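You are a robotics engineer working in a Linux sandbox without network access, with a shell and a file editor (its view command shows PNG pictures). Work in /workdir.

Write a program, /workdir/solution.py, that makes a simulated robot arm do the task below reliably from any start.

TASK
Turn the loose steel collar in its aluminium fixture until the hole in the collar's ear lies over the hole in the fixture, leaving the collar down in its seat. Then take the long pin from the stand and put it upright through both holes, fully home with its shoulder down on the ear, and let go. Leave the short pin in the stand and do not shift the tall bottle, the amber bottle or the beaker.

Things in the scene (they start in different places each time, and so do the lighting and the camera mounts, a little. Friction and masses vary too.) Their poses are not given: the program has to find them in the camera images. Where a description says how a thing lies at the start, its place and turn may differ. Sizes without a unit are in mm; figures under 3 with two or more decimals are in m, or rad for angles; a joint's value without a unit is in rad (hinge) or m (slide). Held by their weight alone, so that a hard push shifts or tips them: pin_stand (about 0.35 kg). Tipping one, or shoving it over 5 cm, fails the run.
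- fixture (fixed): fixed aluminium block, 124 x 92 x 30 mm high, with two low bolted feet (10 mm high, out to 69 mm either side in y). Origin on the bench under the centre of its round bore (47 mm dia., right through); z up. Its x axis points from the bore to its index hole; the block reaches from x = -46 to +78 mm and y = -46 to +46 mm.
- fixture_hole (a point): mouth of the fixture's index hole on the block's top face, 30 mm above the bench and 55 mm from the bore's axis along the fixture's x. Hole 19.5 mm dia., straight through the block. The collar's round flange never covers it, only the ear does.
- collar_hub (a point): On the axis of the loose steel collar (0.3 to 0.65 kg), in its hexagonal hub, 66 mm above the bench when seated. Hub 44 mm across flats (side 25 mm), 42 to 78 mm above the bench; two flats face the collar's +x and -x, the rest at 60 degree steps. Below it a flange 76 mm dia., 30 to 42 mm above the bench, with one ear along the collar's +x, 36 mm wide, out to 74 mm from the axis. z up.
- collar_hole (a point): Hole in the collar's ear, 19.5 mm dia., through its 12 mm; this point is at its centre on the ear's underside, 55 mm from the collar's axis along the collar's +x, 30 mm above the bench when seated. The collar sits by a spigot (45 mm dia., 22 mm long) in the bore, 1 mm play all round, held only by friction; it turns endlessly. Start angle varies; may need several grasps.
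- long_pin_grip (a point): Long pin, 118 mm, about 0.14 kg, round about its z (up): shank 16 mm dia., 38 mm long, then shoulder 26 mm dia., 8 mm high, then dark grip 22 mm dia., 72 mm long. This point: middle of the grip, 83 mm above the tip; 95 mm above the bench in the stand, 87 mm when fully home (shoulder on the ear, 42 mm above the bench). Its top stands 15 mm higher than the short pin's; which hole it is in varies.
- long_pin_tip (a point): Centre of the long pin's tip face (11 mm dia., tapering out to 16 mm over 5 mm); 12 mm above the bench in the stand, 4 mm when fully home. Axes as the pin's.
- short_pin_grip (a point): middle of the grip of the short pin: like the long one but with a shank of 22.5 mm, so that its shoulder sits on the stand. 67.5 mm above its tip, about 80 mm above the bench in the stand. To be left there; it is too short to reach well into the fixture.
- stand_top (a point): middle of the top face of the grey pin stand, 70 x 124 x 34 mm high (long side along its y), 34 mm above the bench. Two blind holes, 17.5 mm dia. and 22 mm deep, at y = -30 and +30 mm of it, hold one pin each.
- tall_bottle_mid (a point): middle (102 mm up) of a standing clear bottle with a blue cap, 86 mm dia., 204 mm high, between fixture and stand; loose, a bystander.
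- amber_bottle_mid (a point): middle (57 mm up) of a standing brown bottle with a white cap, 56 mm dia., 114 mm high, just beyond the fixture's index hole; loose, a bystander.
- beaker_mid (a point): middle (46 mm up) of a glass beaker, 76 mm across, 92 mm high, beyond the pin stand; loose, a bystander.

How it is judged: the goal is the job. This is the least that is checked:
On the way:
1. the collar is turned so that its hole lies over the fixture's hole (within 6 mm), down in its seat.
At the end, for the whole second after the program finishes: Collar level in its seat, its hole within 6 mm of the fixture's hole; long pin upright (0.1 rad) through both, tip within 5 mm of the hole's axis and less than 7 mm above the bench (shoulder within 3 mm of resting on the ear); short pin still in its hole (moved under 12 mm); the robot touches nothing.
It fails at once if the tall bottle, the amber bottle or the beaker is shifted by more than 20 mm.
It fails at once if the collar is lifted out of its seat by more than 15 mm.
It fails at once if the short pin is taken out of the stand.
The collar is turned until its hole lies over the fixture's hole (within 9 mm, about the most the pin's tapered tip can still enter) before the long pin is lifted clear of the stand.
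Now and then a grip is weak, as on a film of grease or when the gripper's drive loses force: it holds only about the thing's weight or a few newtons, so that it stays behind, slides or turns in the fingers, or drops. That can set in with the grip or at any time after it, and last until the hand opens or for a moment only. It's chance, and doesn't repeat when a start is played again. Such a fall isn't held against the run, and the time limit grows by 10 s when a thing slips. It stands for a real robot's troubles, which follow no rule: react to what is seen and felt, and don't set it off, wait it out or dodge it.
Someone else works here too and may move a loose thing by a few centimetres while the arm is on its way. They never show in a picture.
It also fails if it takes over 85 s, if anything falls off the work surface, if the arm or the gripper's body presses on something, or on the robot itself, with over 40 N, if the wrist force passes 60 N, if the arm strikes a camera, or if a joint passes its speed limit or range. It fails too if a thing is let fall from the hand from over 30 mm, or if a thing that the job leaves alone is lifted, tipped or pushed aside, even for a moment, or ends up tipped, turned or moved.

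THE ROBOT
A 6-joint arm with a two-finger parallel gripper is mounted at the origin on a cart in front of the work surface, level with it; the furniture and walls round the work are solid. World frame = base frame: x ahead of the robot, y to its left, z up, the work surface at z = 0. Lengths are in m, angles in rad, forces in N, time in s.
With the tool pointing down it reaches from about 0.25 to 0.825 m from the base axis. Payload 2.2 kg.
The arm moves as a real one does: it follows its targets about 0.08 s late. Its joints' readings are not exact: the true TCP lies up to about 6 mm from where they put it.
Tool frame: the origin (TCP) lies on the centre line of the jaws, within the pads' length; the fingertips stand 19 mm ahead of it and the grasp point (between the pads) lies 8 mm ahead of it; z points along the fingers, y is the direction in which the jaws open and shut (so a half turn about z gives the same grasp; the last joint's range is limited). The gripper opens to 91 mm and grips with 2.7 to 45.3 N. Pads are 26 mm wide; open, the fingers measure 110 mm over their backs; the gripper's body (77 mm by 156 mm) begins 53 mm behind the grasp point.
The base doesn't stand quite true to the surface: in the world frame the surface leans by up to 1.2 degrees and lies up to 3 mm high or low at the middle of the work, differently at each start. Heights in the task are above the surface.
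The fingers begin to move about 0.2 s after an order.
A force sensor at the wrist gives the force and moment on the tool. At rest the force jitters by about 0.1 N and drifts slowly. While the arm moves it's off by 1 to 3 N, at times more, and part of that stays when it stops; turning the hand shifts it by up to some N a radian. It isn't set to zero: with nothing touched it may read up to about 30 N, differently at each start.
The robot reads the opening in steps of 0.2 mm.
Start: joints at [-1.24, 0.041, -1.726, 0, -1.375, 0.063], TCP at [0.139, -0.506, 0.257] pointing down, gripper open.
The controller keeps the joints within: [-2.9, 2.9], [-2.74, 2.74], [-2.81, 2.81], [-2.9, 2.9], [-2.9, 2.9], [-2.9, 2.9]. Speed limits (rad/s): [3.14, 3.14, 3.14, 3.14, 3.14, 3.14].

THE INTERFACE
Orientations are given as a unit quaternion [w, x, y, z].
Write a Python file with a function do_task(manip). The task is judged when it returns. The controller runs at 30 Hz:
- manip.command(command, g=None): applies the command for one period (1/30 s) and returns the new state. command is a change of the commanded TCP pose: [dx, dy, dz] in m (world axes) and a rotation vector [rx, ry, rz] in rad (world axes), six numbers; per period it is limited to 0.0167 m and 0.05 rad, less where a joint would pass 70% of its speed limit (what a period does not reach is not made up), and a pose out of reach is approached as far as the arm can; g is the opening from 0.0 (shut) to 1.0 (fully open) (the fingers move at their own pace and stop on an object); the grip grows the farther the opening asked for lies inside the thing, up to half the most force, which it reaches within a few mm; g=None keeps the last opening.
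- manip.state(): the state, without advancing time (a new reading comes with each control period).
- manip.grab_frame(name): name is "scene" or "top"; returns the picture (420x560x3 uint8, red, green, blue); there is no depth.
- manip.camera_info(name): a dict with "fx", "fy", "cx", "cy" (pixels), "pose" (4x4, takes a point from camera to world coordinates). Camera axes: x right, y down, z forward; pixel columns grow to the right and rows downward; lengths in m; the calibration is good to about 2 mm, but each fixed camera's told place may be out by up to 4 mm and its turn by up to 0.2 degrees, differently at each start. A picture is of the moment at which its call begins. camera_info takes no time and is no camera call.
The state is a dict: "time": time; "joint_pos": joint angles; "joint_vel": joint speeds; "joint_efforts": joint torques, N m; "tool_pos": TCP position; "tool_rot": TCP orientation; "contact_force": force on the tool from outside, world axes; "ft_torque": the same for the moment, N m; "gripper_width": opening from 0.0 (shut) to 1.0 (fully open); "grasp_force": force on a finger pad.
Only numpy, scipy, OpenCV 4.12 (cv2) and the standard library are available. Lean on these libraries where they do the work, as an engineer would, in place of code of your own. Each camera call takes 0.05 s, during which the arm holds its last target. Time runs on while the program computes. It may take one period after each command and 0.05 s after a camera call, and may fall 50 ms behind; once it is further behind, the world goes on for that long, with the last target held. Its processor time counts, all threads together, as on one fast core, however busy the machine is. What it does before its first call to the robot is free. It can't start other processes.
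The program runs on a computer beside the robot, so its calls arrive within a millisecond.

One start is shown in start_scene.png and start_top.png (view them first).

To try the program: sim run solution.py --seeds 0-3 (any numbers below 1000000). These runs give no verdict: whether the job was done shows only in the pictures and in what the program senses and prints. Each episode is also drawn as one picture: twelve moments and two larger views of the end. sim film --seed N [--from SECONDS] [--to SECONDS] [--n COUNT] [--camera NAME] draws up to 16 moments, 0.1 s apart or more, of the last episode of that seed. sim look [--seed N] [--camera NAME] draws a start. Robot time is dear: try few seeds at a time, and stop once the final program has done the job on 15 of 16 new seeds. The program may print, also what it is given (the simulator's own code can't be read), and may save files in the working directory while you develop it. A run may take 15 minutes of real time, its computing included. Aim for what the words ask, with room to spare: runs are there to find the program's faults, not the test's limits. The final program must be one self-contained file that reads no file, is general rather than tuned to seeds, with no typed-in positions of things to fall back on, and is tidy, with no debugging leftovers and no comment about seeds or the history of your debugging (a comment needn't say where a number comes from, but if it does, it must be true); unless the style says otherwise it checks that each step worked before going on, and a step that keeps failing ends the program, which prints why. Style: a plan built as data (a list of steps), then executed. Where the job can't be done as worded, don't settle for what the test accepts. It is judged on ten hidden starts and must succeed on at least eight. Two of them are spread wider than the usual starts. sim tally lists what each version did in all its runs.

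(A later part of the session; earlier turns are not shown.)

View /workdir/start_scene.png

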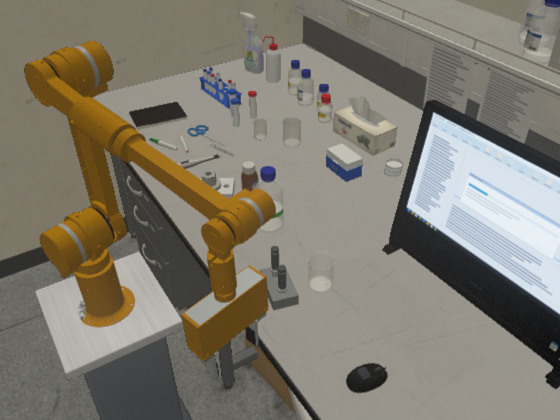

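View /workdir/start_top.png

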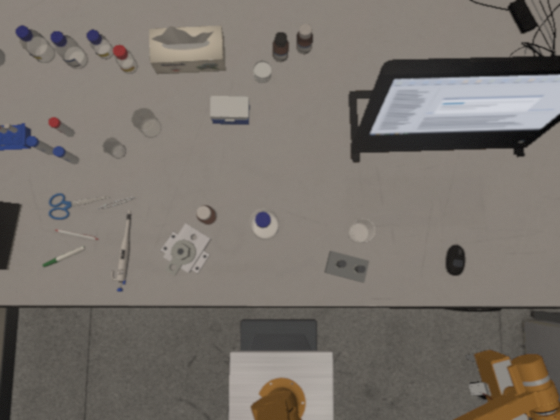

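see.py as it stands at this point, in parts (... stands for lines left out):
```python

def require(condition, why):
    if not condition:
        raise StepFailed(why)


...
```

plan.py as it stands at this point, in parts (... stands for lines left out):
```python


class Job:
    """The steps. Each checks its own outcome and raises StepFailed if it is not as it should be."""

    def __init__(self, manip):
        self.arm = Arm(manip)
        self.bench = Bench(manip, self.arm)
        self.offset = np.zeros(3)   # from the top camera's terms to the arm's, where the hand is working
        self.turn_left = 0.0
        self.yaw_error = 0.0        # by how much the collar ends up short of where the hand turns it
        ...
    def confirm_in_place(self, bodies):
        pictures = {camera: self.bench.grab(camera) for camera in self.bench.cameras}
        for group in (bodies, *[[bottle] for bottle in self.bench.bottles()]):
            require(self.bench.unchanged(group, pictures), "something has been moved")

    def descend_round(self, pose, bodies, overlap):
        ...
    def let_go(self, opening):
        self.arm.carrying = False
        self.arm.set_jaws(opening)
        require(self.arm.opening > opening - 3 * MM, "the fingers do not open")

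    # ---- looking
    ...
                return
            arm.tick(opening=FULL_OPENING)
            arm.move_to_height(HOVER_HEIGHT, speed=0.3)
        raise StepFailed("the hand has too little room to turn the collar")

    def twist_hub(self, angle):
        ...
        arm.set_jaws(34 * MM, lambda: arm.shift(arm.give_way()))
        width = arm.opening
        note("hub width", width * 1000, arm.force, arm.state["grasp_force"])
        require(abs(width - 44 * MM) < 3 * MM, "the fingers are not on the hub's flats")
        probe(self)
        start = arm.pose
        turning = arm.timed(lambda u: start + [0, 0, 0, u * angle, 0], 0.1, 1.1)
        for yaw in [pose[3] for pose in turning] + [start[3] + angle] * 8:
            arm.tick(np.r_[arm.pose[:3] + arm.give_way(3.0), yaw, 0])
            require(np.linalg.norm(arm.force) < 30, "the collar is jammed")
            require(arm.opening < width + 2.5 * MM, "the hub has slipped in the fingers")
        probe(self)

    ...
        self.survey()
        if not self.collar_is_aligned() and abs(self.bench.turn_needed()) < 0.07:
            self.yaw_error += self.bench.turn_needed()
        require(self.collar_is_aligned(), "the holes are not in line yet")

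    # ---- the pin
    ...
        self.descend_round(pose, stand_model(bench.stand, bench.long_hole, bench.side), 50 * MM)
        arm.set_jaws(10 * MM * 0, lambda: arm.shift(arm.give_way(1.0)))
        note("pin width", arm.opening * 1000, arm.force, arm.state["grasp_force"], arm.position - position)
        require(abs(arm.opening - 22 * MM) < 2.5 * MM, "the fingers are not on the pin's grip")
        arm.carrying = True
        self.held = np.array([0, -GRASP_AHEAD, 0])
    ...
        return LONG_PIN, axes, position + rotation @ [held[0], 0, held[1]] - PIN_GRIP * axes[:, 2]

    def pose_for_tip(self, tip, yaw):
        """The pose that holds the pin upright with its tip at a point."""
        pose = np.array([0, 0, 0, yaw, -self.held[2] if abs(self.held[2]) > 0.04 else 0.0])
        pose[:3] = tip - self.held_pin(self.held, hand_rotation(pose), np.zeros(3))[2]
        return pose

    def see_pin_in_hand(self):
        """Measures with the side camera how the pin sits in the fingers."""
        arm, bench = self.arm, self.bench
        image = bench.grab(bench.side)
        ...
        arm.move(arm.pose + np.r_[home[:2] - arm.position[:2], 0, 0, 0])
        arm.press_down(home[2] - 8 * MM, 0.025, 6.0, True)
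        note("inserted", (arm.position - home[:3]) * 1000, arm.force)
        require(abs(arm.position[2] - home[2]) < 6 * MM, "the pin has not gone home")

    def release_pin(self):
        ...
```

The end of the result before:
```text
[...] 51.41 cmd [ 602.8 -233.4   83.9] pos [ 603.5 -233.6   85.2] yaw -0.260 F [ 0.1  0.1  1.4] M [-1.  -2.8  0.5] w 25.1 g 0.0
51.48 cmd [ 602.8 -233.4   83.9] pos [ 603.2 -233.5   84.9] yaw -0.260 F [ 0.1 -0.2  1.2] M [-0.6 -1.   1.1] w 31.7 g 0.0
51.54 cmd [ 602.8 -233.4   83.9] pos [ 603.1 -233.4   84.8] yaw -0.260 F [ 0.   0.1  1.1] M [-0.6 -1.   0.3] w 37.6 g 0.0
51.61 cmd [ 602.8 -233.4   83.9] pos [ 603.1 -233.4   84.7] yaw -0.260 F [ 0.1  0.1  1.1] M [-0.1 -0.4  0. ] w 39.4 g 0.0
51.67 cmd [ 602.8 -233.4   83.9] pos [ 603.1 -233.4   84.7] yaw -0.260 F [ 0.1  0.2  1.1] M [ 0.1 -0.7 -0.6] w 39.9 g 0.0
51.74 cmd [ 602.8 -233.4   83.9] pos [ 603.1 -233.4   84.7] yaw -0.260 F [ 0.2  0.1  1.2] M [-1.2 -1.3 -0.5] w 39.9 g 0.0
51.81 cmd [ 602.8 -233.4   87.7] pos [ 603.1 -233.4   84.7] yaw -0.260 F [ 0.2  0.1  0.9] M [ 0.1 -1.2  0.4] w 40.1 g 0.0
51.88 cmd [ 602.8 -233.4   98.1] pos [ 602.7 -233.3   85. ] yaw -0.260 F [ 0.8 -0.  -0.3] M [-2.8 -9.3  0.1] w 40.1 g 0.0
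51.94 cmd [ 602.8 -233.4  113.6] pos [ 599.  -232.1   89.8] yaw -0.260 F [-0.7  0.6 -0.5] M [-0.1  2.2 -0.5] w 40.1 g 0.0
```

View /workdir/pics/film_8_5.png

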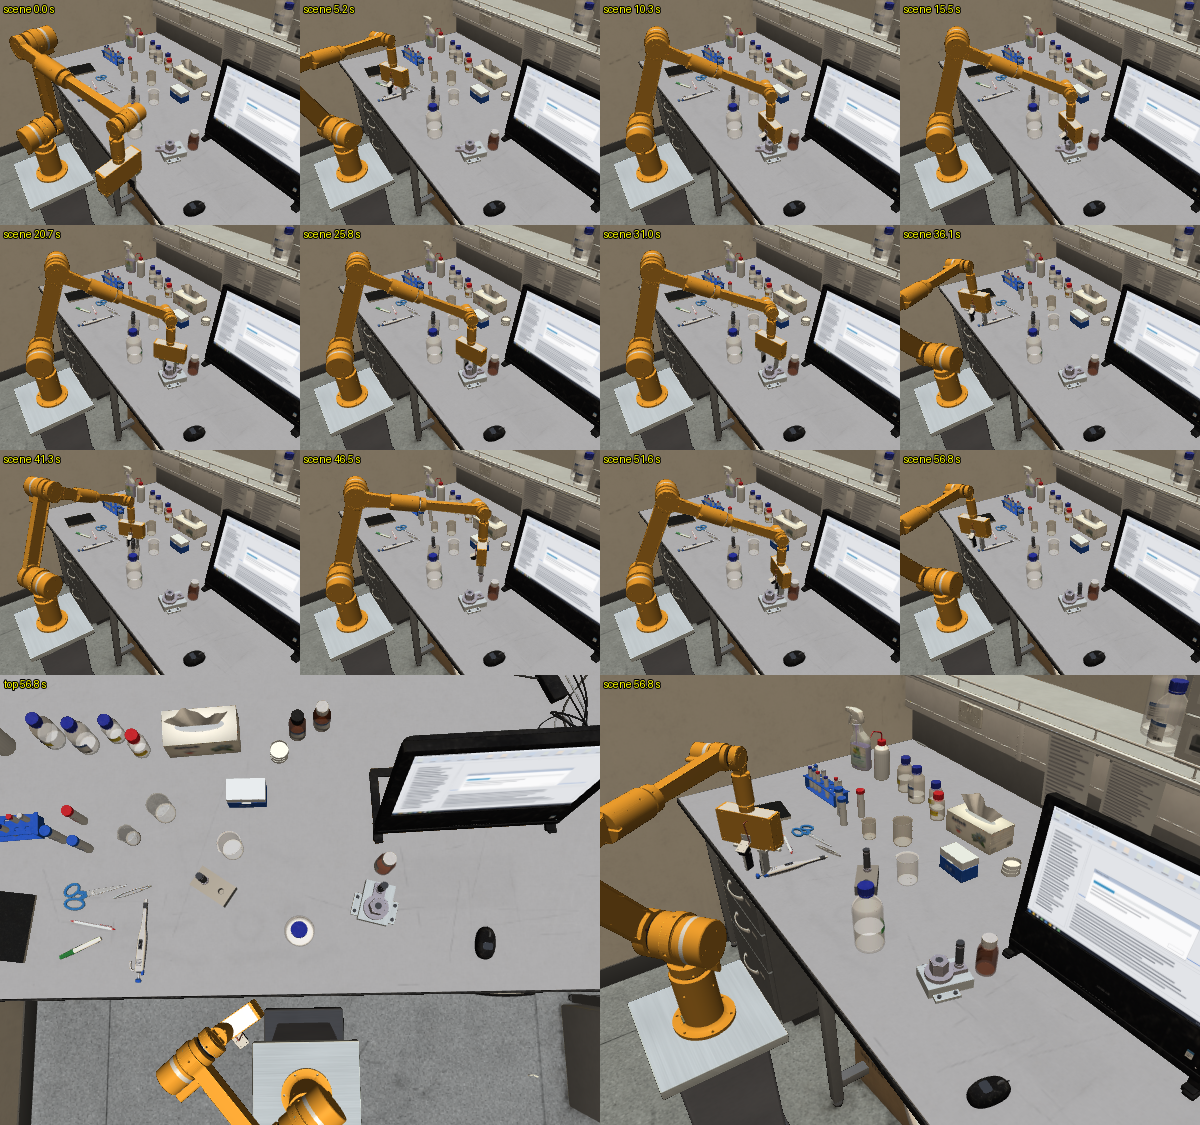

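```bash
cd /workdir; python3 - <<'E'
s=open('act.py').read()
def rep(a,b):
    global s
    assert s.count(a)==1,a
    s=s.replace(a,b)
rep('''COMPLIANCE = 0.6 * MM       # m/s of yielding per newton


''','')
rep('''YAW_RANGE = 2.65            # of the hand about the arm's bearing; the last joint stops at 2.9
''','''COMPLIANCE = 1.0 * MM       # m/s of yielding per newton
LAST_JOINT_RANGE = 2.65     # the joint stops at 2.9
SHOULDER_HEIGHT, UPPER_ARM, LOWER_ARM = 0.249, 0.392, 0.518
''')
rep('''class PinLost(StepFailed):
    pass


''','')
rep('raise PinLost(','raise StepFailed(')
rep('''        trail = [self.pose]
''','''        trail, limit = [self.pose], limit + np.linalg.norm(self.force)
''')
rep('''    def settle(self):''','''    def centre_on(self, place):
        """Takes up what friction in the joints has left between the TCP and a place below or above it."""
        self.move(self.pose + np.r_[place[:2] - self.position[:2], 0, 0, 0])

    def settle(self):''')
a=s.index('    def press_down');b=s.index('    def bodies')
s=s[:a]+'''    def press_down(self, lowest, speed=0.025, force=5.0):
        """Descends, yielding sideways, until something holds the hand up; returns whether something did."""
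        held = 0
        for _ in range(int((self.pose[2] - lowest) / speed / PERIOD) + 60):
            if self.position[2] < lowest:
                return False
            push, step = self.force[2], self.give_way(1.5)
            touching = push > 2.0 or held
            step[2] = -PERIOD * (np.clip((force - push) * COMPLIANCE, -0.02, speed) if touching else speed)
            self.shift(step)
            held = held + 1 if push > 0.6 * force else max(held - 2, 0)
            if held > 8:
                break
        return True

'''+s[b:]
a=s.index('def yaws_in_range');b=s.index('def plan_turn')
s=s[:a]+'''def yaws_in_range(position, step=0.06):
    return bearing(position) + np.arange(-LAST_JOINT_RANGE, LAST_JOINT_RANGE, step)


def wrist_of(pose):
    """The wrist's rotation and position in a pose, or None if the pose is near a limit or a singularity."""
    hand = hand_rotation(pose)
    wrist = pose[:3] + WRIST_BEHIND * hand[:, 2]
    out, up = np.hypot(*wrist[:2]), wrist[2] - SHOULDER_HEIGHT
    span = np.hypot(out, up)
    if not 0.28 < out < max(0.72, np.hypot(*pose[:2]) + 0.03) or span > 0.88:
        return None
    dip = np.arccos((LOWER_ARM ** 2 + span ** 2 - UPPER_ARM ** 2) / (2 * LOWER_ARM * span)) - np.arctan2(up, out)
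    forearm = rot_z(bearing(wrist)) @ rot_y(dip)
    along, left, above = -hand[:, 2] @ forearm
    roll, bend = np.arctan2(left, -above), np.arccos(along)
    rolled = forearm @ Rotation.from_rotvec([roll, 0, 0]).as_matrix()
    plain = pose[3] - bearing(wrist)
    last = plain + wrap(bearing((rolled @ rot_y(bend - np.pi / 2)).T @ hand[:, 0]) - plain)
    usable = abs(roll) < 1.6 and 0.45 < bend < 2.3 and max(abs(last), abs(plain)) <= LAST_JOINT_RANGE
    return (rolled, wrist) if usable else None


def room_at(pose, points, obstacles):
    """Clearance of the hand and the wrist in a pose that is come to from above; negative if it cannot be taken."""
    wrist = wrist_of(pose)
    if wrist is None or wrist_of(np.r_[pose[:2], TRAVEL_HEIGHT, pose[3:]]) is None:
        return -1.0
    hand = points @ hand_rotation(pose).T + pose[:3]
    over_bench = hand[points[:, 2] > 40 * MM, 2].min()
    return min(float(clearance(np.r_[hand, WRIST_POINTS @ wrist[0].T + wrist[1]], obstacles)), over_bench)


def roomiest(poses, points, obstacles, yaw_now):
    """(pose, room): the most room, and among poses with ample room the least turning."""
    room = np.array([room_at(pose, points, obstacles) for pose in poses])
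    best = np.argmax(np.minimum(room, 30 * MM) - 1.5 * MM * np.abs(np.array(poses)[:, 3] - yaw_now))
    return poses[best], room[best]


'''+s[b:]
rep('''box_points(-60, -22, -18, 18, 42, 85, 20)]
''','''box_points(-60, -22, -18, 18, 42, 85, 20),
                 box_points(-22, 22, -22, 22, 150, 260, 25)]


WRIST_POINTS = box_points(-35, 35, -25, 110, -35, 35, 25)
''')
rep('''# ---------------------------------------------------------------- room for the hand
''','''# ---------------------------------------------------------------- room for the hand

TRAVEL_HEIGHT = 0.26        # TCP height at which the fingertips pass over the tall bottle
HOVER_HEIGHT = 0.19         # TCP height at which the hand's body passes over it
CARRY_HEIGHT = 0.135        # of the pin's tip: above everything but the tall bottle

''')
rep("if max(costs) > 1.1 * min(costs) + 60:","if max(costs) > 1.25 * min(costs) + 60:")
rep('''        self.side_shift = {}  ''','''        self.pin = None             # the long pin's rotation and the position of its tip
        self.before_pin = {}        # camera: last view before the long pin was taken
        self.side_shift = {}  ''')
rep('''        self.beaker = find_beaker(self.top, image, on_bench(x), taken)
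''','''        self.beaker = find_beaker(self.top, image, on_bench(x), taken)
        self.choose_pin(self.long_hole)

    def choose_pin(self, hole):
        self.long_hole = hole
        self.pin = None if hole is None else (np.eye(3), stand_holes(self.stand)[hole])
        self.side_shift["pin"] = self.side_shift["stand"]

    def new_pin_patch(self, camera, bodies, margin):
        """A patch for a pin that was not there in the views from before it was taken."""
        hidden = self.arm_in_view[camera]
        if camera is self.side:
            hidden = self.side_hidden(bodies)
        return Patch(camera, self.views[camera], bodies, margin, hidden, self.before_pin[camera])

    def see_pin_in_fixture(self):
        """How far above home the long pin stands in the ear's hole, or None if it is not there."""
        def pin(lift, shift=0.0):
            return [upright(PIN_HEAD, self.holes()[1] + (EAR_TOP - SHANK + lift) * UP + shift)]
        core = self.top.outline([upright([Prism(disc(4), 80, 118, "")], pin(0)[0][2])], self.views[self.top].shape)
        shade = self.views[self.top][core].mean() / self.before_pin[self.top][core].mean()
        patch = self.new_pin_patch(self.top, pin(0) + pin(30 * MM), 8)
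        shift, cost = fit_shift(patch, pin(0))
        note("in fixture?", shade, cost / patch.cost([]), shift * 1000)
        if shade > 0.8 or cost > 0.6 * patch.cost([]) or np.linalg.norm(shift) > 10 * MM:
            return None
        lift, side = 0.0, self.side_shift["fixture"]
        patch = self.new_pin_patch(self.side, pin(0) + pin(40 * MM), 5)
        if side is not None and patch.visible > 0.6:
            lift = min(np.arange(-4, 42, 2) * MM, key=lambda lift: patch.cost(pin(lift, side)))
        note("lift", lift, patch.visible)
        self.pin, self.side_shift["pin"] = pin(lift)[0][1:], side
        return lift

    def see_fallen_pin(self):
        """Looks for the long pin lying somewhere it was not before; returns whether it is found."""
        def lying(x):
            """x: the middle of the grip, the heading from tip to top, the slope, a rise along the line of sight."""
            rot = rot_z(x[2]) @ rot_y(np.pi / 2 - x[3])
            grip = self.top.at_height(self.top.project(np.r_[x[:2], 12 * MM]), 12 * MM + x[4])
            return [(LONG_PIN, rot, grip - PIN_GRIP * rot[:, 2])]

        image = self.views[self.top]
        darker = image.mean(2) < 0.8 * self.before_pin[self.top].mean(2)
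        darker &= work_area(self.top, image.shape) & ~self.arm_in_view[self.top]
        count, labels, stats, _ = cv2.connectedComponentsWithStats(darker.astype(np.uint8))
        fits = []
        for label in [i for i in range(1, count) if 60 < stats[i, cv2.CC_STAT_AREA] < 500]:
            places = np.array([self.top.at_height(pixel, 12 * MM)[:2] for pixel in np.argwhere(labels == label)[:, ::-1]])
            centre, axis = places.mean(0), np.linalg.eigh(np.cov(places.T))[1][:, 1]
            starts = [np.r_[centre + along * MM * sign * axis, bearing(sign * axis)]
                      for sign in (1, -1) for along in (0, 12)]
            patch = self.new_pin_patch(self.top, [lying(np.r_[x, 0, 0])[0] for x in starts], 4)
            for start in starts:
                x, cost = patch.fit(lambda x: lying(np.r_[x, -0.03, 0]), start, [1.5 * MM, 1.5 * MM, 0.03])
                fits.append((cost / patch.cost([]), x))
        note("fallen", [(round(f[0], 2), f[1]) for f in fits])
        misfit, x = min(fits, key=lambda fit: fit[0], default=(1.0, None))
        if misfit > 0.55:
            return False

        known = [self.side_shift[thing] for thing in ("fixture", "stand") if self.side_shift[thing] is not None]
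        side, rest = np.mean(known or [np.zeros(3)], 0), np.array([-0.03, 0])
        rests = [rest + [slope, rise * MM] for slope in np.arange(-6, 7) * 0.1 for rise in range(0, 42, 6)
                 if -slope * 0.8 < rise / 100 + 0.01 and slope * 0.8 < rise / 100 + 0.05 + 0.35 * (slope < 0)]
        patch = self.new_pin_patch(self.side, [lying(np.r_[x, rest])[0] for rest in rests], 4)
        self.side_shift["pin"] = None
        if patch.visible > 0.6:
            def model(rest):
                return moved(lying(np.r_[x, rest]), side)
            found, cost = patch.fit(model, min(rests, key=lambda rest: patch.cost(model(rest))), [0.03, 2 * MM])
            note("rest", found, cost, patch.cost(model(rest)), patch.cost([]))
            if cost < 0.7 * patch.cost([]):
                rest, self.side_shift["pin"] = found, side
        self.pin = lying(np.r_[x, rest])[0][1:]
        return True
'''.replace("if -slope * 0.8 < rise / 100 + 0.01 and slope * 0.8 < rise / 100 + 0.05 + 0.35 * (slope < 0)]","if rise + 5 > max(80 * slope, -38 * slope)]"))
rep('''    def side_patch(self, bodies, margin=6):
        image, distance = self.views[self.side], lambda body: np.linalg.norm(body[2] - self.side.pos)
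        in_front = [body for body in self.bottles() if distance(body) < distance(bodies[0])]
        hidden = self.side.outline(in_front, image.shape, 4) | self.arm_in_view[self.side]
        return Patch(self.side, image, bodies, margin, hidden)
''','''    def side_hidden(self, bodies):
        """Mask of what may hide the bodies from the side camera."""
        def distance(body):
            return np.linalg.norm((body[2] - self.side.pos)[:2])
        in_front = [body for body in self.bottles() if distance(body) < distance(bodies[0])]
        return self.side.outline(in_front, self.views[self.side].shape, 4) | self.arm_in_view[self.side]

    def side_patch(self, bodies):
        return Patch(self.side, self.views[self.side], bodies, 6, self.side_hidden(bodies))
''')
rep('''        hidden = self.arm_in_view[camera]
        if camera is self.side:
            hidden = self.side_hidden(bodies)
''','''        hidden = self.side_hidden(bodies) if camera is self.side else self.arm_in_view[camera]
''')
open('act.py','w').write(s)
E
cat > plan.py <<'E'


# ---------------------------------------------------------------- the job

LOOKOUT = np.array([0.25, 0.17, 0.27, 0.6, 0.0])    # the arm is out of both cameras' way here
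PIN_OPENING = 50 * MM
HOLE_SEARCH = [np.zeros(3)] + [4 * MM * heading(a) for a in np.radians([0, 180, 60, 240, 120, 300])]


def held_pin(held, rotation, position):
    """The pin as a body; held is where its grip point lies in the hand (x, z), and its pitch there."""
    axes = rotation @ rot_y(held[2])
    return LONG_PIN, axes, position + rotation @ [held[0], 0, held[1]] - PIN_GRIP * axes[:, 2]


def pose_for_tip(held, tip, yaw):
    """The pose that holds the pin upright with its tip at a point."""
    pose = np.array([0, 0, 0, yaw, -held[2] if abs(held[2]) > 0.03 else 0.0])
    pose[:3] = tip - held_pin(held, hand_rotation(pose), np.zeros(3))[2]
    return pose


class Job:
    """The steps. Each checks its own outcome and raises StepFailed if it is not as it should be."""

    def __init__(self, manip):
        self.arm = Arm(manip)
        self.bench = Bench(manip, self.arm)
        self.offsets = {}           # thing: from the top camera's terms to the arm's, near that thing
        self.yaw_error = 0.0        # by how much the collar ends up short of where the hand turns it
        self.surveyed = False       # whether the last survey still holds
        self.held = None
        self.pin_home = False
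        self.missed_hole = False

    # ---- shared moves

    def rise(self, height):
        """Goes straight up, gently at first, and sets the hand upright."""
        arm = self.arm
        if arm.pose[2] < HOVER_HEIGHT - 20 * MM:
            arm.move_to_height(min(arm.pose[2] + 40 * MM, height), speed=0.1)
        if arm.pose[2] < height - 10 * MM:
            arm.move_to_height(height, speed=0.35)
        arm.move(np.r_[arm.pose[:4], 0.0])

    def travel(self, goal):
        arm = self.arm
        height = TRAVEL_HEIGHT + (PIN_LENGTH - TIPS_AHEAD if arm.carrying else 0)
        self.rise(height)
        arm.swing(np.r_[goal[:2], max(goal[2], height), goal[3:]])
        if not arm.carrying:
            arm.move(goal)
        arm.settle()

    def hover_over(self, point, thing):
        """Goes above a point of a thing and finds there how the cameras and the arm disagree."""
        self.surveyed = False
        self.travel(np.r_[point[:2], HOVER_HEIGHT, bearing(point), 0])
        for camera, image in self.bench.grab_both().items():
            self.bench.see_hand(camera, image)
        self.offsets[thing] = self.bench.to_arm(point, thing)
        note("offset", thing, self.offsets[thing] * 1000)
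        return self.offsets[thing]

    def confirm_in_place(self, bodies):
        pictures = self.bench.grab_both()
        for group in (bodies, *[[bottle] for bottle in self.bench.bottles()]):
            require(self.bench.unchanged(group, pictures), "something has been moved")

    def line_up(self, pose, height):
        """Takes a pose's yaw, pitch and place on high, then comes down to a height."""
        arm = self.arm
        if abs(pose[4]) > 0.1:
            arm.move(np.r_[pose[:2], TRAVEL_HEIGHT, pose[3], 0.0])
        arm.move(np.r_[pose[:2], arm.pose[2], pose[3:]], turn_rate=0.7 if abs(pose[4]) > 0.1 else 1.35)
        arm.move_to_height(min(arm.pose[2], height), speed=0.2, limit=10.0)
        arm.settle()

    def descend_round(self, pose, bodies, overlap):
        """Lowers the open hand to a grasp, looking again before and after the fingers pass the thing's top."""
        arm = self.arm
        self.confirm_in_place(bodies)
        self.line_up(pose, pose[2] + overlap + 15 * MM)
        self.confirm_in_place(bodies)
        arm.move(arm.pose + np.r_[pose[:3] - arm.position, 0, 0], speed=0.08, limit=7.0)
        arm.settle()
        self.confirm_in_place(bodies)

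    def let_go(self):
        arm = self.arm
        arm.carrying = False
        opening = min(arm.opening + 24 * MM, FULL_OPENING)
        arm.set_jaws(opening)
        require(arm.opening > opening - 3 * MM, "the fingers do not open")

    # ---- looking

    def survey(self):
        arm, bench = self.arm, self.bench
        if not arm.carrying and arm.state["grasp_force"] > 0:
            self.let_go()
        self.travel(LOOKOUT)
        bench.photograph()
        if bench.before_pin and not arm.carrying:
            lift = bench.see_pin_in_fixture()
            self.pin_home = lift is not None and lift < 7 * MM
            if lift is not None:
                self.surveyed = True
                return
        bench.see_fixture()
        bench.see_bottles()
        bench.see_fixture_from_side()
        if not arm.carrying and not (bench.before_pin and bench.see_fallen_pin()):
            bench.see_stand()
        self.surveyed = True
        note("fixture", bench.fixture, "turn", bench.turn_needed(), "stand", bench.stand, bench.long_hole)

    # ---- the collar

    def collar_needs_turning(self):
        return not self.arm.carrying and not self.pin_home and abs(self.bench.turn_needed()) * HOLE_REACH > 2 * MM

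    def turn_collar(self):
        arm, bench = self.arm, self.bench
        bore = on_bench(bench.fixture)
        arm.tick(opening=FULL_OPENING)
        offset = self.hover_over(bore + 0.05 * UP, "fixture")
        collar_yaw, turn = bench.fixture[3], bench.turn_needed()
        for grasp in range(5):
            pose, angle = plan_turn(bore + offset, collar_yaw + self.yaw_error, turn, bench.obstacles(offset, hub=False))
            note("grasp", pose, angle, turn)
            self.descend_round(pose, [] if grasp else fixture_model(bench.fixture), 25 * MM)
            self.twist_hub(angle)
            self.let_go()
            collar_yaw, turn = collar_yaw + angle, turn - angle
            if abs(turn) < 1e-3:
                return
            arm.tick(opening=FULL_OPENING)
            arm.move_to_height(HOVER_HEIGHT, speed=0.25)
        raise StepFailed("the hand has too little room to turn the collar")

    def twist_hub(self, angle):
        arm = self.arm
        arm.set_jaws(54 * MM)
        arm.set_jaws(34 * MM, lambda: arm.shift(arm.give_way()))
        width, start = arm.opening, arm.pose
        note("hub width", width * 1000, arm.force, arm.state["grasp_force"])
        require(abs(width - 44 * MM) < 3 * MM, "the fingers are not on the hub's flats")
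        leeway = np.array([8, 8, 2.5]) * MM
        turning = arm.timed(lambda u: start + [0, 0, 0, u * angle, 0], 0.1, 1.1)
        for yaw in [pose[3] for pose in turning] + [start[3] + angle] * 8:
            position = np.clip(arm.pose[:3] + arm.give_way(3.0), start[:3] - leeway, start[:3] + leeway)
            arm.tick(np.r_[position, yaw, 0])
            require(np.linalg.norm(arm.force) < 30, "the collar is jammed")
            require(arm.opening < width + 2.5 * MM, "the hub has slipped in the fingers")
        note("turned", (arm.position - start[:3]) * 1000, arm.opening * 1000)

    def check_collar(self):
        self.survey()
        if self.collar_needs_turning():
            self.yaw_error += self.bench.turn_needed() if abs(self.bench.turn_needed()) < 0.07 else 0.0
            raise StepFailed("the holes are not in line yet")

    # ---- the pin

    def feel_pins(self):
        """Touches the top of each pin with the shut fingers; the long one stands 15 mm higher."""
        arm, bench = self.arm, self.bench
        arm.tick(opening=0.0)
        offset = self.hover_over(on_bench(bench.stand) + 0.1 * UP, "stand")
        heights = []
        for tip in stand_holes(bench.stand):
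            top = tip + offset + (PIN_LENGTH + TIPS_AHEAD) * UP
            self.line_up(np.r_[top, arm.pose[3], 0], top[2] + 14 * MM)
            self.confirm_in_place(stand_model(bench.stand, 0, bench.side))
            require(arm.press_down(top[2] - 30 * MM, 0.02, 3.5), "a pin's top is not to be felt")
            heights.append(arm.position[2])
            arm.move_to_height(HOVER_HEIGHT, speed=0.2)
        note("felt", np.array(heights) * 1000, top[2] * 1000)
        require(abs(abs(heights[0] - heights[1]) - 15.5 * MM) < 6 * MM, "the pins' heights are not as they should be")
        bench.choose_pin(int(np.argmax(heights)))

    def home_pose(self, held):
        """(pose, room) of the hand with the pin home."""
        offset = self.offsets["fixture"]
        tip = np.mean(self.bench.holes(), 0) + offset + (EAR_TOP - SHANK) * UP
        return roomiest([pose_for_tip(held, tip, yaw) for yaw in yaws_in_range(tip)],
                        hand_points(46 * MM), self.bench.obstacles(offset), self.side_on(tip))

    def side_on(self, point):
        """The yaw at which the side camera looks along the line of the jaws."""
        return bearing(point - self.bench.side.pos) - np.pi / 2

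    def plan_grasp(self, grip, axis, offset):
        """(pose, held). A lying pin is taken with the hand leaning over its top, so that it can be set upright."""
        points, obstacles = hand_points(PIN_OPENING), self.bench.obstacles(offset)
        if axis[2] > 0.9:
            poses = [np.r_[grip + GRASP_AHEAD * UP, yaw, 0] for yaw in yaws_in_range(grip)]
            pose, room = roomiest(poses, points, obstacles, self.arm.pose[3])
            require(room > 2 * MM, "there is no room for the hand round the pin")
            return pose, np.array([0, -GRASP_AHEAD, 0])
        options = []
        for lean, way in product(np.radians([45, 35, 55, 25, 15]), (1, -1)):
            yaw = bearing(grip) + wrap(bearing(way * axis) - bearing(grip))
            pose = np.r_[grip, yaw, way * lean]
            hand = hand_rotation(pose)
            pose[:3] += GRASP_AHEAD * hand[:, 2]
            lowest = (points @ hand.T)[:, 2].min() + pose[2]
            pose[2] += max(0.0, min(offset[2] + 3 * MM - lowest, 9 * MM))
            place, direction = (grip - pose[:3]) @ hand, axis @ hand
            held = np.array([place[0], place[2], np.arctan2(direction[0], direction[2])])
            room = room_at(pose, points, obstacles)
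            if room > 2 * MM:
                room = min(room, self.home_pose(held)[1])
                options.append((min(room, 15 * MM) - 5 * MM * abs(lean - np.pi / 4), room, pose, held))
        note("options", [(round(o[1], 3), round(o[2][4], 2)) for o in options])
        _, room, pose, held = max(options, key=lambda option: option[0], default=(0, 0, None, None))
        require(room > 2 * MM, "the fallen pin lies where the hand cannot take it and set it upright")
        return pose, held

    def grasp_pin(self):
        arm, bench = self.arm, self.bench
        rotation, tip = bench.pin
        grip = tip + PIN_GRIP * rotation[:, 2]
        arm.tick(opening=PIN_OPENING)
        offset = self.hover_over(grip, "pin")
        self.offsets.setdefault("fixture", offset)
        pose, self.held = self.plan_grasp(grip + offset, rotation[:, 2], offset)
        note("pin grasp", pose, self.held)
        self.descend_round(pose, [(LONG_PIN, rotation, tip), upright(STAND, on_bench(bench.stand), bench.stand[2])], 50 * MM)
        bench.before_pin = bench.before_pin or dict(bench.views)
        arm.set_jaws(0.0, lambda: arm.shift(arm.give_way(1.0)))
        note("pin width", arm.opening * 1000, arm.force, arm.state["grasp_force"], (arm.position - pose[:3]) * 1000)
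        require(abs(arm.opening - 22 * MM) < 2.5 * MM, "the fingers are not on the pin's grip")
        arm.carrying = True

    def see_pin_in_hand(self):
        """Measures with the side camera how the pin sits in the fingers."""
        arm, bench = self.arm, self.bench
        image = bench.grab(bench.side)
        bench.see_hand(bench.side, image)
        hand, _ = arm.bodies(bench.hand_shift[bench.side])
        slide = np.array([np.sin(self.held[2]), np.cos(self.held[2]), 0])
        starts = [self.held + along * MM * slide + [0, 0, pitch]
                  for along in range(-45, 16, 5) for pitch in np.arange(-3, 4) * 0.12]
        hidden = bench.side.outline([(fingers(arm.opening) + HAND_BOX + HAND_EXTRAS + HAND_RAILS, *hand)], image.shape, 1)

        def model(held):
            return [held_pin(held, *hand)]
        patch = Patch(bench.side, image, [model(held)[0] for held in starts], 4, hidden, bench.views[bench.side])
        start = min(starts, key=lambda held: patch.cost(model(held)))
        self.held, cost = patch.fit(model, start, [1.2 * MM, 1.5 * MM, 0.025], 8)
        note("held", self.held * 1000, cost, patch.cost([]), len(patch.pixels))

    def carry_height(self):
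        return CARRY_HEIGHT + PIN_GRIP - self.held[1]

    def lift_pin(self):
        arm = self.arm
        arm.move_to_height(arm.pose[2] + 28 * MM, speed=0.06, limit=8.0)
        arm.move_to_height(max(self.carry_height(), TRAVEL_HEIGHT if arm.pose[4] else 0), speed=0.2)
        arm.move(np.r_[arm.pose[:4], 0.0], turn_rate=0.7)
        arm.settle()
        self.see_pin_in_hand()

    def carry_pin(self):
        arm, bench = self.arm, self.bench
        self.rise(self.carry_height())
        offset = self.offsets["fixture"]
        above = np.mean(bench.holes(), 0) + offset + self.carry_height() * UP
        _, axes, tip = held_pin(self.held, np.eye(3), np.zeros(3))
        points = np.r_[box_points(-13, 13, -21, 21, -19, 45, 40), box_points(-11, 11, -11, 11, 0, 80, 40) @ axes.T + tip]
        arm.follow(plan_carry(arm.pose, np.r_[above, self.side_on(above), 0], points, bench.obstacles(offset)), speed=0.35)
        arm.settle()
        self.surveyed = False
        self.confirm_in_place([])
        self.see_pin_in_hand()

    def insert_pin(self):
        """Lowers the pin until its shoulder is felt on the ear; after a miss it also tries round about."""
        arm = self.arm
        home, room = self.home_pose(self.held)
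        note("home", home, room)
        require(room > 2 * MM, "there is no room for the hand over the hole")
        clear = home[2] + SHANK + 8 * MM
        self.line_up(home, clear)
        for aside in HOLE_SEARCH if self.missed_hole else HOLE_SEARCH[:1]:
            arm.centre_on(home[:3] + aside)
            stopped = arm.press_down(home[2] - 8 * MM)
            note("inserted", (arm.position - home[:3]) * 1000, arm.force, stopped)
            if stopped and arm.position[2] < home[2] + 6 * MM:
                return
            arm.move_to_height(clear, speed=0.08, limit=8.0)
            arm.settle()
            if not stopped:
                break
        self.missed_hole = True
        raise StepFailed("the pin has not gone home")

    def check_pin(self):
        self.survey()
        require(self.pin_home, "the pin is not seen home in the fixture")


# ---------------------------------------------------------------- the plan

# needed: whether the step still has to be done. again: the step to go back to if it fails
# with the pin in the hand; any other failure leads back to the survey.
Step = namedtuple("Step", "name action needed again", defaults=["survey the bench"])
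TRIES = 4

PLAN = [
    Step("survey the bench", Job.survey, lambda job: not job.surveyed),
    Step("turn the collar", Job.turn_collar, Job.collar_needs_turning),
    Step("check the collar", Job.check_collar, lambda job: not job.surveyed),
    Step("feel which pin is long", Job.feel_pins, lambda job: job.bench.long_hole is None),
    Step("grasp the long pin", Job.grasp_pin, lambda job: not job.arm.carrying and not job.pin_home),
    Step("lift the pin", Job.lift_pin, lambda job: job.arm.carrying and not job.surveyed),
    Step("carry the pin", Job.carry_pin, lambda job: job.arm.carrying),
    Step("insert the pin", Job.insert_pin, lambda job: job.arm.carrying, again="carry the pin"),
    Step("let go", Job.let_go, lambda job: job.arm.carrying),
    Step("check the pin", Job.check_pin, lambda job: not job.pin_home),
]


def do_task(manip):
    job, names, failures, index = Job(manip), [step.name for step in PLAN], Counter(), 0
    while index < len(PLAN):
        step = PLAN[index]
        try:
            if step.needed(job):
                step.action(job)
            index += 1
        except StepFailed as why:
            failures[step.name] += 1
            print(f"{job.arm.state['time']:.1f} s, {step.name}: {why}")
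            if failures[step.name] >= TRIES:
                print(f"Giving up: '{step.name}' has failed {TRIES} times.")
                return
            index = names.index(step.again) if job.arm.carrying else 0
    print("Done: the long pin is home through both holes.")
E
python3 - <<'E'
s=open('/workdir/act.py').read()
s=s.replace('''    def photograph(self):
        for camera in self.cameras:
            self.views[camera] = self.grab(camera)
            self.arm_in_view[camera] = self.arm.outline(camera, self.views[camera].shape)
''','''    def grab_both(self):
        return {camera: self.grab(camera) for camera in (self.top, self.side)}

    def photograph(self):
        self.views = self.grab_both()
        self.arm_in_view = {camera: self.arm.outline(camera, image.shape) for camera, image in self.views.items()}
''').replace("        self.cameras = self.top, self.side\n","")
s=s.replace("def follow(self, path, speed=0.45, limit=15.0):","def follow(self, path, speed=0.45, turn_rate=1.35, limit=15.0):").replace("self.timed(path, speed, 1.35)","self.timed(path, speed, turn_rate)")
s=s.replace('''            note("changed", camera.name, differs.sum(), len(differs))
''','''            if differs.sum() > 12: note("changed", camera.name, differs.sum(), len(differs))
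''')
open('/workdir/act.py','w').write(s)
s=open('/workdir/vis.py').read()
open('/workdir/vis.py','w').write("from collections import Counter, namedtuple\nfrom itertools import product\n\n"+s)
E
cat > mk.sh <<'E'
cat vis.py see.py act.py plan.py harness.py $1 > dev.py
E
sh mk.sh; sim run dev.py --seeds 6-11 | grep -v drawn
```

```text
seed 6: ran (55.54 s, 1.46 s of it while the program computed)
  peaks (forces smoothed over 0.04 s; joint_speed as a share of its limit): {'wrist_N': 2.23, 'joint_speed': 0.43}
  printed:
    3.9 long? [555.6817626953125, 302.739990234375] 1.0 [array([0.928, 5.23 , 6.496]), array([0.945, 5.144, 6.411])]
    3.9 fixture [0.533 0.345 6.131 6.772 0.    0.   ] turn -0.642 stand [ 0.651 -0.027 -0.397  0.     0.     0.    -0.   ] 1
    6.5 hand top [-4.495 -1.975 -0.436] 0.596 0.241
    6.5 hand scene [-1.787  4.804  4.185] 0.829 0.293
    6.5 offset fixture [4.192 1.228 3.568]
    6.5 grasp [0.537 0.346 0.078 1.012 0.   ] -0.642 -0.642
    11.0 hub width 43.868 [-0.7    0.429  0.072] 22.605
    12.2 turned [ 0.097 -0.759  0.387] 43.868
    15.7 fixture [ 0.533  0.345  6.133  6.126  0.001 -0.001] turn 0.02 stand [ 0.651 -0.028 -0.397 -0.     0.     0.     0.   ] 1
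    18.9 hand top [-3.962  0.221 -0.366] 0.442 0.121
    18.9 hand scene [-2.579  5.258  4.161] 0.788 0.282
    18.9 offset pin [ 3.644 -0.212  2.122]
    18.9 pin grasp [ 0.667  0.     0.102 -1.63   0.   ] [ 0.    -0.008  0.   ]
    24.1 pin width 21.5 [ 0.714 -0.303 -0.071] 22.499 [-0.368  0.474 -0.062]
    26.0 hand scene [-1.824  5.241  4.651] 0.787 0.309
    26.0 held [ -1.462 -56.198 -23.178] 499.732 996.235 806
    28.6 hand scene [-2.334  5.323  4.398] 0.673 0.314
    28.6 held [ -0.679 -51.067  20.27 ] 184.793 277.19 1328
    28.6 home [ 0.594  0.336  0.139 -0.452  0.   ] 0.037
    32.5 inserted [-0.068  0.265 -8.134] [ 0.341  0.09  -0.244] False
    34.0 s, insert the pin: the pin has not gone home
    35.3 hand scene [-2.223  5.509  4.683] 0.665 0.284
    35.3 held [ -1.001 -52.93  -13.649] 187.706 290.882 1301
    35.3 home [ 0.592  0.337  0.14  -0.452  0.   ] 0.04
    39.1 inserted [ 0.25   0.185 -8.094] [-0.705  0.183  0.122] False
    40.6 s, insert the pin: the pin has not gone home
    41.9 hand scene [-2.291  5.489  4.613] 0.67 0.31
    41.9 held [ -1.122 -51.769  51.193] 185.287 287.507 1311
    41.9 home [ 0.591  0.338  0.139 -0.452 -0.051] 0.04
    45.8 inserted [ 0.202  0.243 -8.144] [-0.647  0.064  0.327] False
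    47.3 s, insert the pin: the pin has not gone home
    48.8 hand scene [-2.191  5.408  4.59 ] 0.669 0.299
    48.8 held [ -1.369 -52.909  49.258] 195.902 297.152 1308
    48.8 home [ 0.591  0.338  0.14  -0.452 -0.049] 0.04
    52.7 inserted [ 0.172  0.306 -8.142] [ 0.129 -0.061  0.391] False
    54.2 s, insert the pin: the pin has not gone home
    Giving up: 'insert the pin' has failed 4 times.
    end 54.2 log 430901
seed 7: ran (49.73 s, 1.71 s of it while the program computed)
  peaks (forces smoothed over 0.04 s; joint_speed as a share of its limit): {'wrist_N': 7.77, 'joint_speed': 0.42}
  printed:
    3.9 long? [283.5868835449219, 649.8256225585938] 0.914 [array([3.776, 1.355, 4.571]), array([3.816, 1.434, 4.698])]
    3.9 fixture [ 0.427 -0.144  5.956  7.843 -0.    -0.001] turn -1.873 stand [ 0.61   0.216  0.042 -0.002 -0.002 -0.001 -0.001] 0
    6.9 hand top [-4.884  0.748 -0.511] 0.27 0.038
    6.9 hand scene [-2.669  0.919 -0.969] 0.715 0.422
    6.9 offset fixture [ 4.793 -0.861 -0.932]
    6.9 grasp [ 0.432 -0.144  0.073 -0.011  0.   ] -1.873 -1.873
    11.3 hub width 43.868 [ 0.038 -0.471 -0.065] 22.596
    14.2 turned [0.755 0.191 0.273] 43.868
    19.4 fixture [ 0.427 -0.144  5.957  5.971 -0.001 -0.001] turn 0.002 stand [ 0.61   0.216  0.043 -0.002 -0.002 -0.001 -0.001] 0
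    22.1 hand top [-5.665 -1.532 -0.561] 0.5 0.162
    22.1 hand scene [-0.234 -0.477 -0.757] 0.823 0.332
    22.1 offset pin [4.817 0.996 5.221]
    22.1 pin grasp [0.614 0.185 0.105 1.243 0.   ] [ 0.    -0.008  0.   ]
    26.5 pin width 21.5 [ 0.04   0.212 -0.524] 22.387 [-0.222 -0.645 -0.008]
    28.4 hand scene [-0.197 -0.075 -0.244] 0.852 0.314
    28.4 held [  5.565 -53.308 315.27 ] 533.757 1142.003 645
    31.5 changed scene 88 798
    31.5 s, carry the pin: something has been moved
    34.6 fixture [ 0.427 -0.144  5.957  5.972 -0.001 -0.   ] turn 0.001 stand [ 0.61   0.216  0.043 -0.002 -0.002 -0.001 -0.001] 0
    37.1 changed scene 92 797
    37.1 s, carry the pin: something has been moved
    40.1 fixture [ 0.427 -0.144  5.956  5.971 -0.001 -0.   ] turn 0.001 stand [ 0.61   0.216  0.043 -0.002 -0.002 -0.001 -0.001] 0
    42.6 changed scene 92 790
    42.6 s, carry the pin: something has been moved
    45.7 fixture [ 0.427 -0.144  5.956  5.972 -0.001 -0.   ] turn 0.001 stand [ 0.61   0.216  0.043 -0.002 -0.002 -0.001 -0.001] 0
    48.2 changed scene 92 790
    48.2 s, carry the pin: something has been moved
    Giving up: 'carry the pin' has failed 4 times.
    end 48.2 log 415944
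seed 8: ran (58.73 s, 1.35 s of it while the program computed)
  peaks (forces smoothed over 0.04 s; joint_speed as a share of its limit): {'wrist_N': 8.54, 'joint_speed': 0.51}
  printed:
    3.9 long? [505.4770202636719, 1034.234619140625] 1.0 [array([ 4.454, -2.297,  0.682]), array([ 4.475, -2.302,  0.691])]
    3.9 fixture [ 0.492  0.34   0.345  1.897  0.001 -0.   ] turn -1.546 stand [ 0.452 -0.066  0.194 -0.     0.     0.001  0.   ] 0
    6.4 hand top [-3.156 -4.049 -0.304] 0.561 0.28
    6.4 hand scene [ 2.807 -3.796 -2.177] 0.812 0.293
    6.4 offset fixture [ 3.229  4.188 -0.379]
    6.4 grasp [0.496 0.344 0.074 0.326 0.   ] -1.546 -1.546
    10.8 hub width 43.694 [ 0.018 -0.204 -0.096] 22.651
    13.2 turned [1.076 2.599 0.446] 43.694
    17.6 fixture [ 0.492  0.34   0.347  0.331  0.    -0.001] turn 0.029 stand [ 0.452 -0.066  0.192 -0.     0.     0.001  0.001] 0
    20.3 hand top [-4.357 -1.692 -0.489] 0.297 0.045
    20.3 hand scene [ 0.231 -2.123 -2.189] 0.739 0.437
    20.3 offset pin [4.458 1.701 1.204]
    20.3 pin grasp [ 0.462 -0.093  0.101  1.411  0.   ] [ 0.    -0.008  0.   ]
    25.5 pin width 21.5 [-0.176  0.293 -0.83 ] 22.323 [-0.387  0.052 -0.104]
    27.5 hand scene [ 0.671 -1.521 -1.202] 0.844 0.217
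    27.5 held [  0.237 -53.126 139.099] 748.596 1388.593 823
    31.0 changed scene 49 2087
    31.0 hand scene [ 2.293 -2.937 -1.596] 0.673 0.34
    31.0 held [ -0.439 -52.936 -20.812] 203.246 444.931 1305
    31.0 home [ 0.546  0.362  0.137 -0.386  0.   ] 0.031
    35.0 inserted [ 0.116  0.146 -8.09 ] [ 0.367  0.326 -0.031] False
    36.5 s, insert the pin: the pin has not gone home
    37.9 changed scene 49 2087
    37.9 hand scene [ 2.518 -3.266 -1.798] 0.671 0.326
    37.9 held [ -0.191 -52.321 -22.501] 211.787 438.358 1295
    37.9 home [ 0.546  0.362  0.136 -0.386  0.   ] 0.031
    41.8 inserted [ 0.389 -0.044 -8.103] [-0.298  0.381  0.161] False
    43.3 s, insert the pin: the pin has not gone home
    44.7 changed scene 50 2087
    44.7 hand scene [ 2.639 -3.255 -1.698] 0.673 0.334
    44.7 held [ -0.226 -52.541 -35.005] 208.753 441.02 1292
    44.7 home [ 0.55   0.361  0.136 -0.266  0.035] 0.032
    48.8 inserted [-0.074  0.316 -8.108] [-0.102 -0.154  0.446] False
    50.3 s, insert the pin: the pin has not gone home
    52.0 changed scene 48 2087
    52.0 hand scene [ 2.278 -2.855 -1.516] 0.672 0.316
    52.0 held [ -0.12  -52.857 -15.331] 199.159 439.16 1293
    52.0 home [ 0.547  0.362  0.136 -0.386  0.   ] 0.031
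    56.0 inserted [ 0.079  0.501 -8.126] [ 0.025 -0.066  0.062] False
    57.4 s, insert the pin: the pin has not gone home
    Giving up: 'insert the pin' has failed 4 times.
    end 57.4 log 412024
seed 9: ran (57.56 s, 1.44 s of it while the program computed)
  peaks (forces smoothed over 0.04 s; joint_speed as a share of its limit): {'wrist_N': 4.42, 'joint_speed': 0.42}
  printed:
    3.9 long? [1154.314697265625, 735.947021484375] 1.0 [array([-5.534,  4.925,  1.662]), array([-5.534,  4.894,  1.628])]
    3.9 fixture [ 0.441 -0.197  0.334  0.958  0.001  0.001] turn -0.629 stand [ 0.471  0.168  0.348  0.     0.     0.    -0.   ] 1
    7.2 hand top [-0.421  2.518 -0.032] 0.285 0.223
    7.2 hand scene [-6.017  4.832  1.23 ] 0.679 0.488
    7.2 offset fixture [ 0.294 -1.776  4.333]
    7.2 grasp [ 0.441 -0.199  0.078 -0.613  0.   ] -0.629 -0.629
    11.4 hub width 43.868 [1.813 2.182 0.665] 22.575
    12.6 turned [ 0.213 -0.172  0.454] 43.868
    17.1 fixture [ 0.44  -0.197  0.332  0.319 -0.    -0.   ] turn 0.017 stand [ 0.471  0.168  0.347  0.    -0.     0.    -0.001] 1
    19.3 hand top [ 0.685 -0.26   0.075] 0.455 0.137
    19.3 hand scene [-4.75   4.439  1.659] 0.819 0.293
    19.3 offset pin [-0.716  0.25   0.095]
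    19.3 pin grasp [ 0.46   0.196  0.1   -0.868  0.   ] [ 0.    -0.008  0.   ]
    24.1 pin width 21.327 [-0.1   -0.147  0.504] 22.617 [0.482 0.92  1.249]
    26.1 hand scene [-4.216  4.341  1.916] 0.692 0.46
    26.1 held [ -1.183 -55.82  -18.667] 442.921 945.089 1077
    29.0 changed scene 25 1058
    29.0 hand scene [-5.551  4.876  1.596] 0.643 0.412
    29.0 held [ -0.985 -50.41    5.028] 327.384 581.529 1715
    29.0 home [ 0.494 -0.182  0.139 -0.363  0.   ] 0.031
    33.3 inserted [-0.22   0.263 -8.124] [ 0.065  0.258 -0.687] False
    34.7 s, insert the pin: the pin has not gone home
    36.4 changed scene 20 1039
    36.4 hand scene [-5.626  5.041  1.727] 0.641 0.41
    36.4 held [ -0.922 -50.363   4.715] 330.493 568.942 1661
    36.4 home [ 0.494 -0.182  0.139 -0.363  0.   ] 0.031
    40.6 inserted [-0.285 -0.053 -8.125] [-0.181  0.503 -0.324] False
    42.0 s, insert the pin: the pin has not gone home
    43.7 changed scene 21 1054
    43.7 hand scene [-5.637  5.085  1.769] 0.64 0.417
    43.7 held [ -0.537 -50.485 -19.439] 315.777 564.898 1659
    43.7 home [ 0.492 -0.181  0.139 -0.483  0.   ] 0.031
    47.8 inserted [-0.063  0.062 -8.089] [ 0.171  0.662 -0.16 ] False
    49.2 s, insert the pin: the pin has not gone home
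    50.7 changed scene 25 1041
    50.7 hand scene [-5.717  5.096  1.726] 0.644 0.403
    50.7 held [ -0.935 -49.97  -28.014] 322.397 598.94 1676
    50.7 home [ 0.492 -0.181  0.138 -0.483  0.   ] 0.031
    54.8 inserted [ 0.007  0.139 -8.099] [-0.093 -0.17  -0.332] False
    56.3 s, insert the pin: the pin has not gone home
    Giving up: 'insert the pin' has failed 4 times.
    end 56.3 log 416538
seed 10: ran (57.73 s, 1.48 s of it while the program computed)
  peaks (forces smoothed over 0.04 s; joint_speed as a share of its limit): {'wrist_N': 9.44, 'joint_speed': 0.53}
  printed:
    3.9 long? [1050.15283203125, 639.8740234375] 1.0 [array([2.594, 1.684, 3.775]), array([2.658, 1.603, 3.729])]
    3.9 fixture [ 0.483  0.134  5.861  9.386  0.    -0.   ] turn 2.763 stand [ 0.5   -0.155  0.718  0.    -0.001 -0.    -0.001] 1
    6.4 hand top [-3.046 -0.595 -0.281] 0.425 0.071
    6.4 hand scene [0.207 2.512 3.002] 0.811 0.227
    6.4 offset fixture [2.986 0.339 2.992]
    6.4 grasp [ 0.486  0.134  0.077 -0.563  0.   ] 2.763 2.763
    11.1 hub width 43.868 [-0.411 -0.076  1.046] 22.622
    15.2 turned [ 3.976 -3.542  1.148] 43.694
    19.4 fixture [ 0.483  0.134  5.861  5.836  0.001 -0.001] turn 0.03 stand [ 0.499 -0.155  0.716  0.001 -0.001  0.    -0.001] 1
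    22.4 hand top [-3.712  2.248 -0.367] 0.298 0.043
    22.4 hand scene [-1.112  3.356  3.012] 0.738 0.289
    22.4 offset pin [ 3.675 -2.168  1.003]
    22.4 pin grasp [ 0.484 -0.135  0.101 -0.463  0.   ] [ 0.    -0.008  0.   ]
    26.3 pin width 21.327 [-0.181 -0.173  0.157] 22.638 [-0.399  0.454 -0.128]
    28.2 hand scene [-1.2    3.451  3.058] 0.679 0.313
    28.2 held [ -0.179 -58.515  -2.544] 410.964 868.605 1267
    30.6 hand scene [-0.155  3.183  3.504] 0.665 0.273
    30.6 held [  1.211 -50.804  43.193] 136.951 363.271 1503
    30.6 home [ 0.533  0.112  0.138 -0.527 -0.043] 0.041
    34.5 inserted [ 0.234  0.044 -8.094] [ 0.009 -0.094  0.284] False
    36.0 s, insert the pin: the pin has not gone home
    37.6 hand scene [-0.271  3.297  3.55 ] 0.68 0.292
    37.6 held [  1.189 -50.571  -7.833] 137.444 350.651 1450
    37.6 home [ 0.534  0.111  0.138 -0.527  0.   ] 0.042
    41.5 inserted [ 0.138  0.071 -8.11 ] [ 0.013 -0.354 -0.28 ] False
    43.0 s, insert the pin: the pin has not gone home
    44.3 hand scene [-0.028  3.253  3.674] 0.67 0.276
    44.3 held [  1.483 -51.867  -3.304] 133.935 365.699 1455
    44.3 home [ 0.535  0.111  0.139 -0.527  0.   ] 0.043
    48.2 inserted [ 0.113  0.081 -8.11 ] [0.332 0.092 0.362] False
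    49.7 s, insert the pin: the pin has not gone home
    51.1 hand scene [-0.047  3.184  3.582] 0.669 0.296
    51.1 held [  1.621 -51.734   0.492] 144.639 366.954 1473
    51.1 home [ 0.535  0.111  0.139 -0.527  0.   ] 0.043
    55.0 inserted [ 0.068  0.125 -8.111] [0.501 0.634 0.377] False
    56.4 s, insert the pin: the pin has not gone home
    Giving up: 'insert the pin' has failed 4 times.
    end 56.4 log 435065
seed 11: ran (60.76 s, 1.44 s of it while the program computed)
  peaks (forces smoothed over 0.04 s; joint_speed as a share of its limit): {'wrist_N': 10.23, 'joint_speed': 0.43}
  printed:
    3.9 long? [776.8763427734375, 421.25933837890625] 1.0 [array([-0.003, -1.093, -1.218]), array([-0.089, -1.06 , -1.241])]
    3.9 fixture [ 0.393  0.285  5.718  9.696 -0.001  0.001] turn 2.303 stand [ 0.582 -0.155 -0.888 -0.001 -0.    -0.     0.   ] 1
    6.2 hand top [-8.052 -2.434 -1.122] 0.516 0.183
    6.2 hand scene [-7.114  0.397 -4.545] 0.448 0.25
    6.2 offset fixture [ 8.024  3.399 -3.871]
    6.2 grasp [0.401 0.288 0.07  0.795 0.   ] 2.303 2.303
    6.2 changed scene 17 2188
    10.5 hub width 43.868 [-0.12   0.625 -0.068] 22.595
    13.9 turned [4.418 0.506 0.969] 43.868
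    19.2 fixture [ 0.393  0.285  5.719  5.7   -0.    -0.   ] turn 0.029 stand [ 0.582 -0.155 -0.889 -0.001 -0.    -0.001  0.001] 1
    22.5 hand top [-8.212 -0.249 -1.157] 0.428 0.101
    22.5 hand scene [-6.868  1.508 -3.137] 0.765 0.384
    22.5 offset pin [ 8.543  0.002 -0.661]
    22.5 pin grasp [ 0.613 -0.135  0.099 -2.087  0.   ] [ 0.    -0.008  0.   ]
    28.1 pin width 21.674 [-0.274 -0.052 -0.484] 22.147 [-0.139  0.118  0.091]
    30.0 hand scene [-6.673  1.547 -2.957] 0.809 0.333
    30.0 held [  -6.698  -59.299 -392.78 ] 748.579 1337.716 753
    33.3 hand scene [-6.615  1.746 -2.694] 0.668 0.291
    33.3 held [ -0.14  -76.477 -63.546] 229.437 342.87 1490
    33.3 home [ 0.451  0.256  0.156 -0.446  0.064] 0.049
    37.2 inserted [ 0.041  0.395 -8.104] [-0.186 -0.084  0.262] False
    38.7 s, insert the pin: the pin has not gone home
    40.3 hand scene [-6.566  1.749 -2.658] 0.672 0.315
    40.3 held [ -1.6   -51.222 -23.254] 201.427 343.433 1523
    40.3 home [ 0.447  0.258  0.131 -0.446  0.   ] 0.042
    44.3 inserted [ 0.311  0.316 -8.09 ] [ 0.062 -0.765  1.305] False
    45.8 s, insert the pin: the pin has not gone home
    47.1 hand scene [-6.837  1.435 -3.196] 0.658 0.299
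    47.1 held [ -1.028 -76.343 -34.691] 205.334 344.199 1392
    47.1 home [ 0.45   0.257  0.156 -0.446  0.035] 0.05
    51.0 inserted [-0.084  0.568 -8.11 ] [ 0.231 -0.699 -0.172] False
    52.4 s, insert the pin: the pin has not gone home
    54.0 hand scene [-6.586  1.611 -2.824] 0.672 0.313
    54.0 held [ -1.938 -50.8   -22.434] 205.304 351.89 1517
    54.0 home [ 0.447  0.258  0.131 -0.446  0.   ] 0.042
    58.0 inserted [ 0.664 -0.333 -8.074] [ 0.244  0.061 -1.094] False
    59.5 s, insert the pin: the pin has not gone home
    Giving up: 'insert the pin' has failed 4 times.
    end 59.5 log 394503
6 run
```

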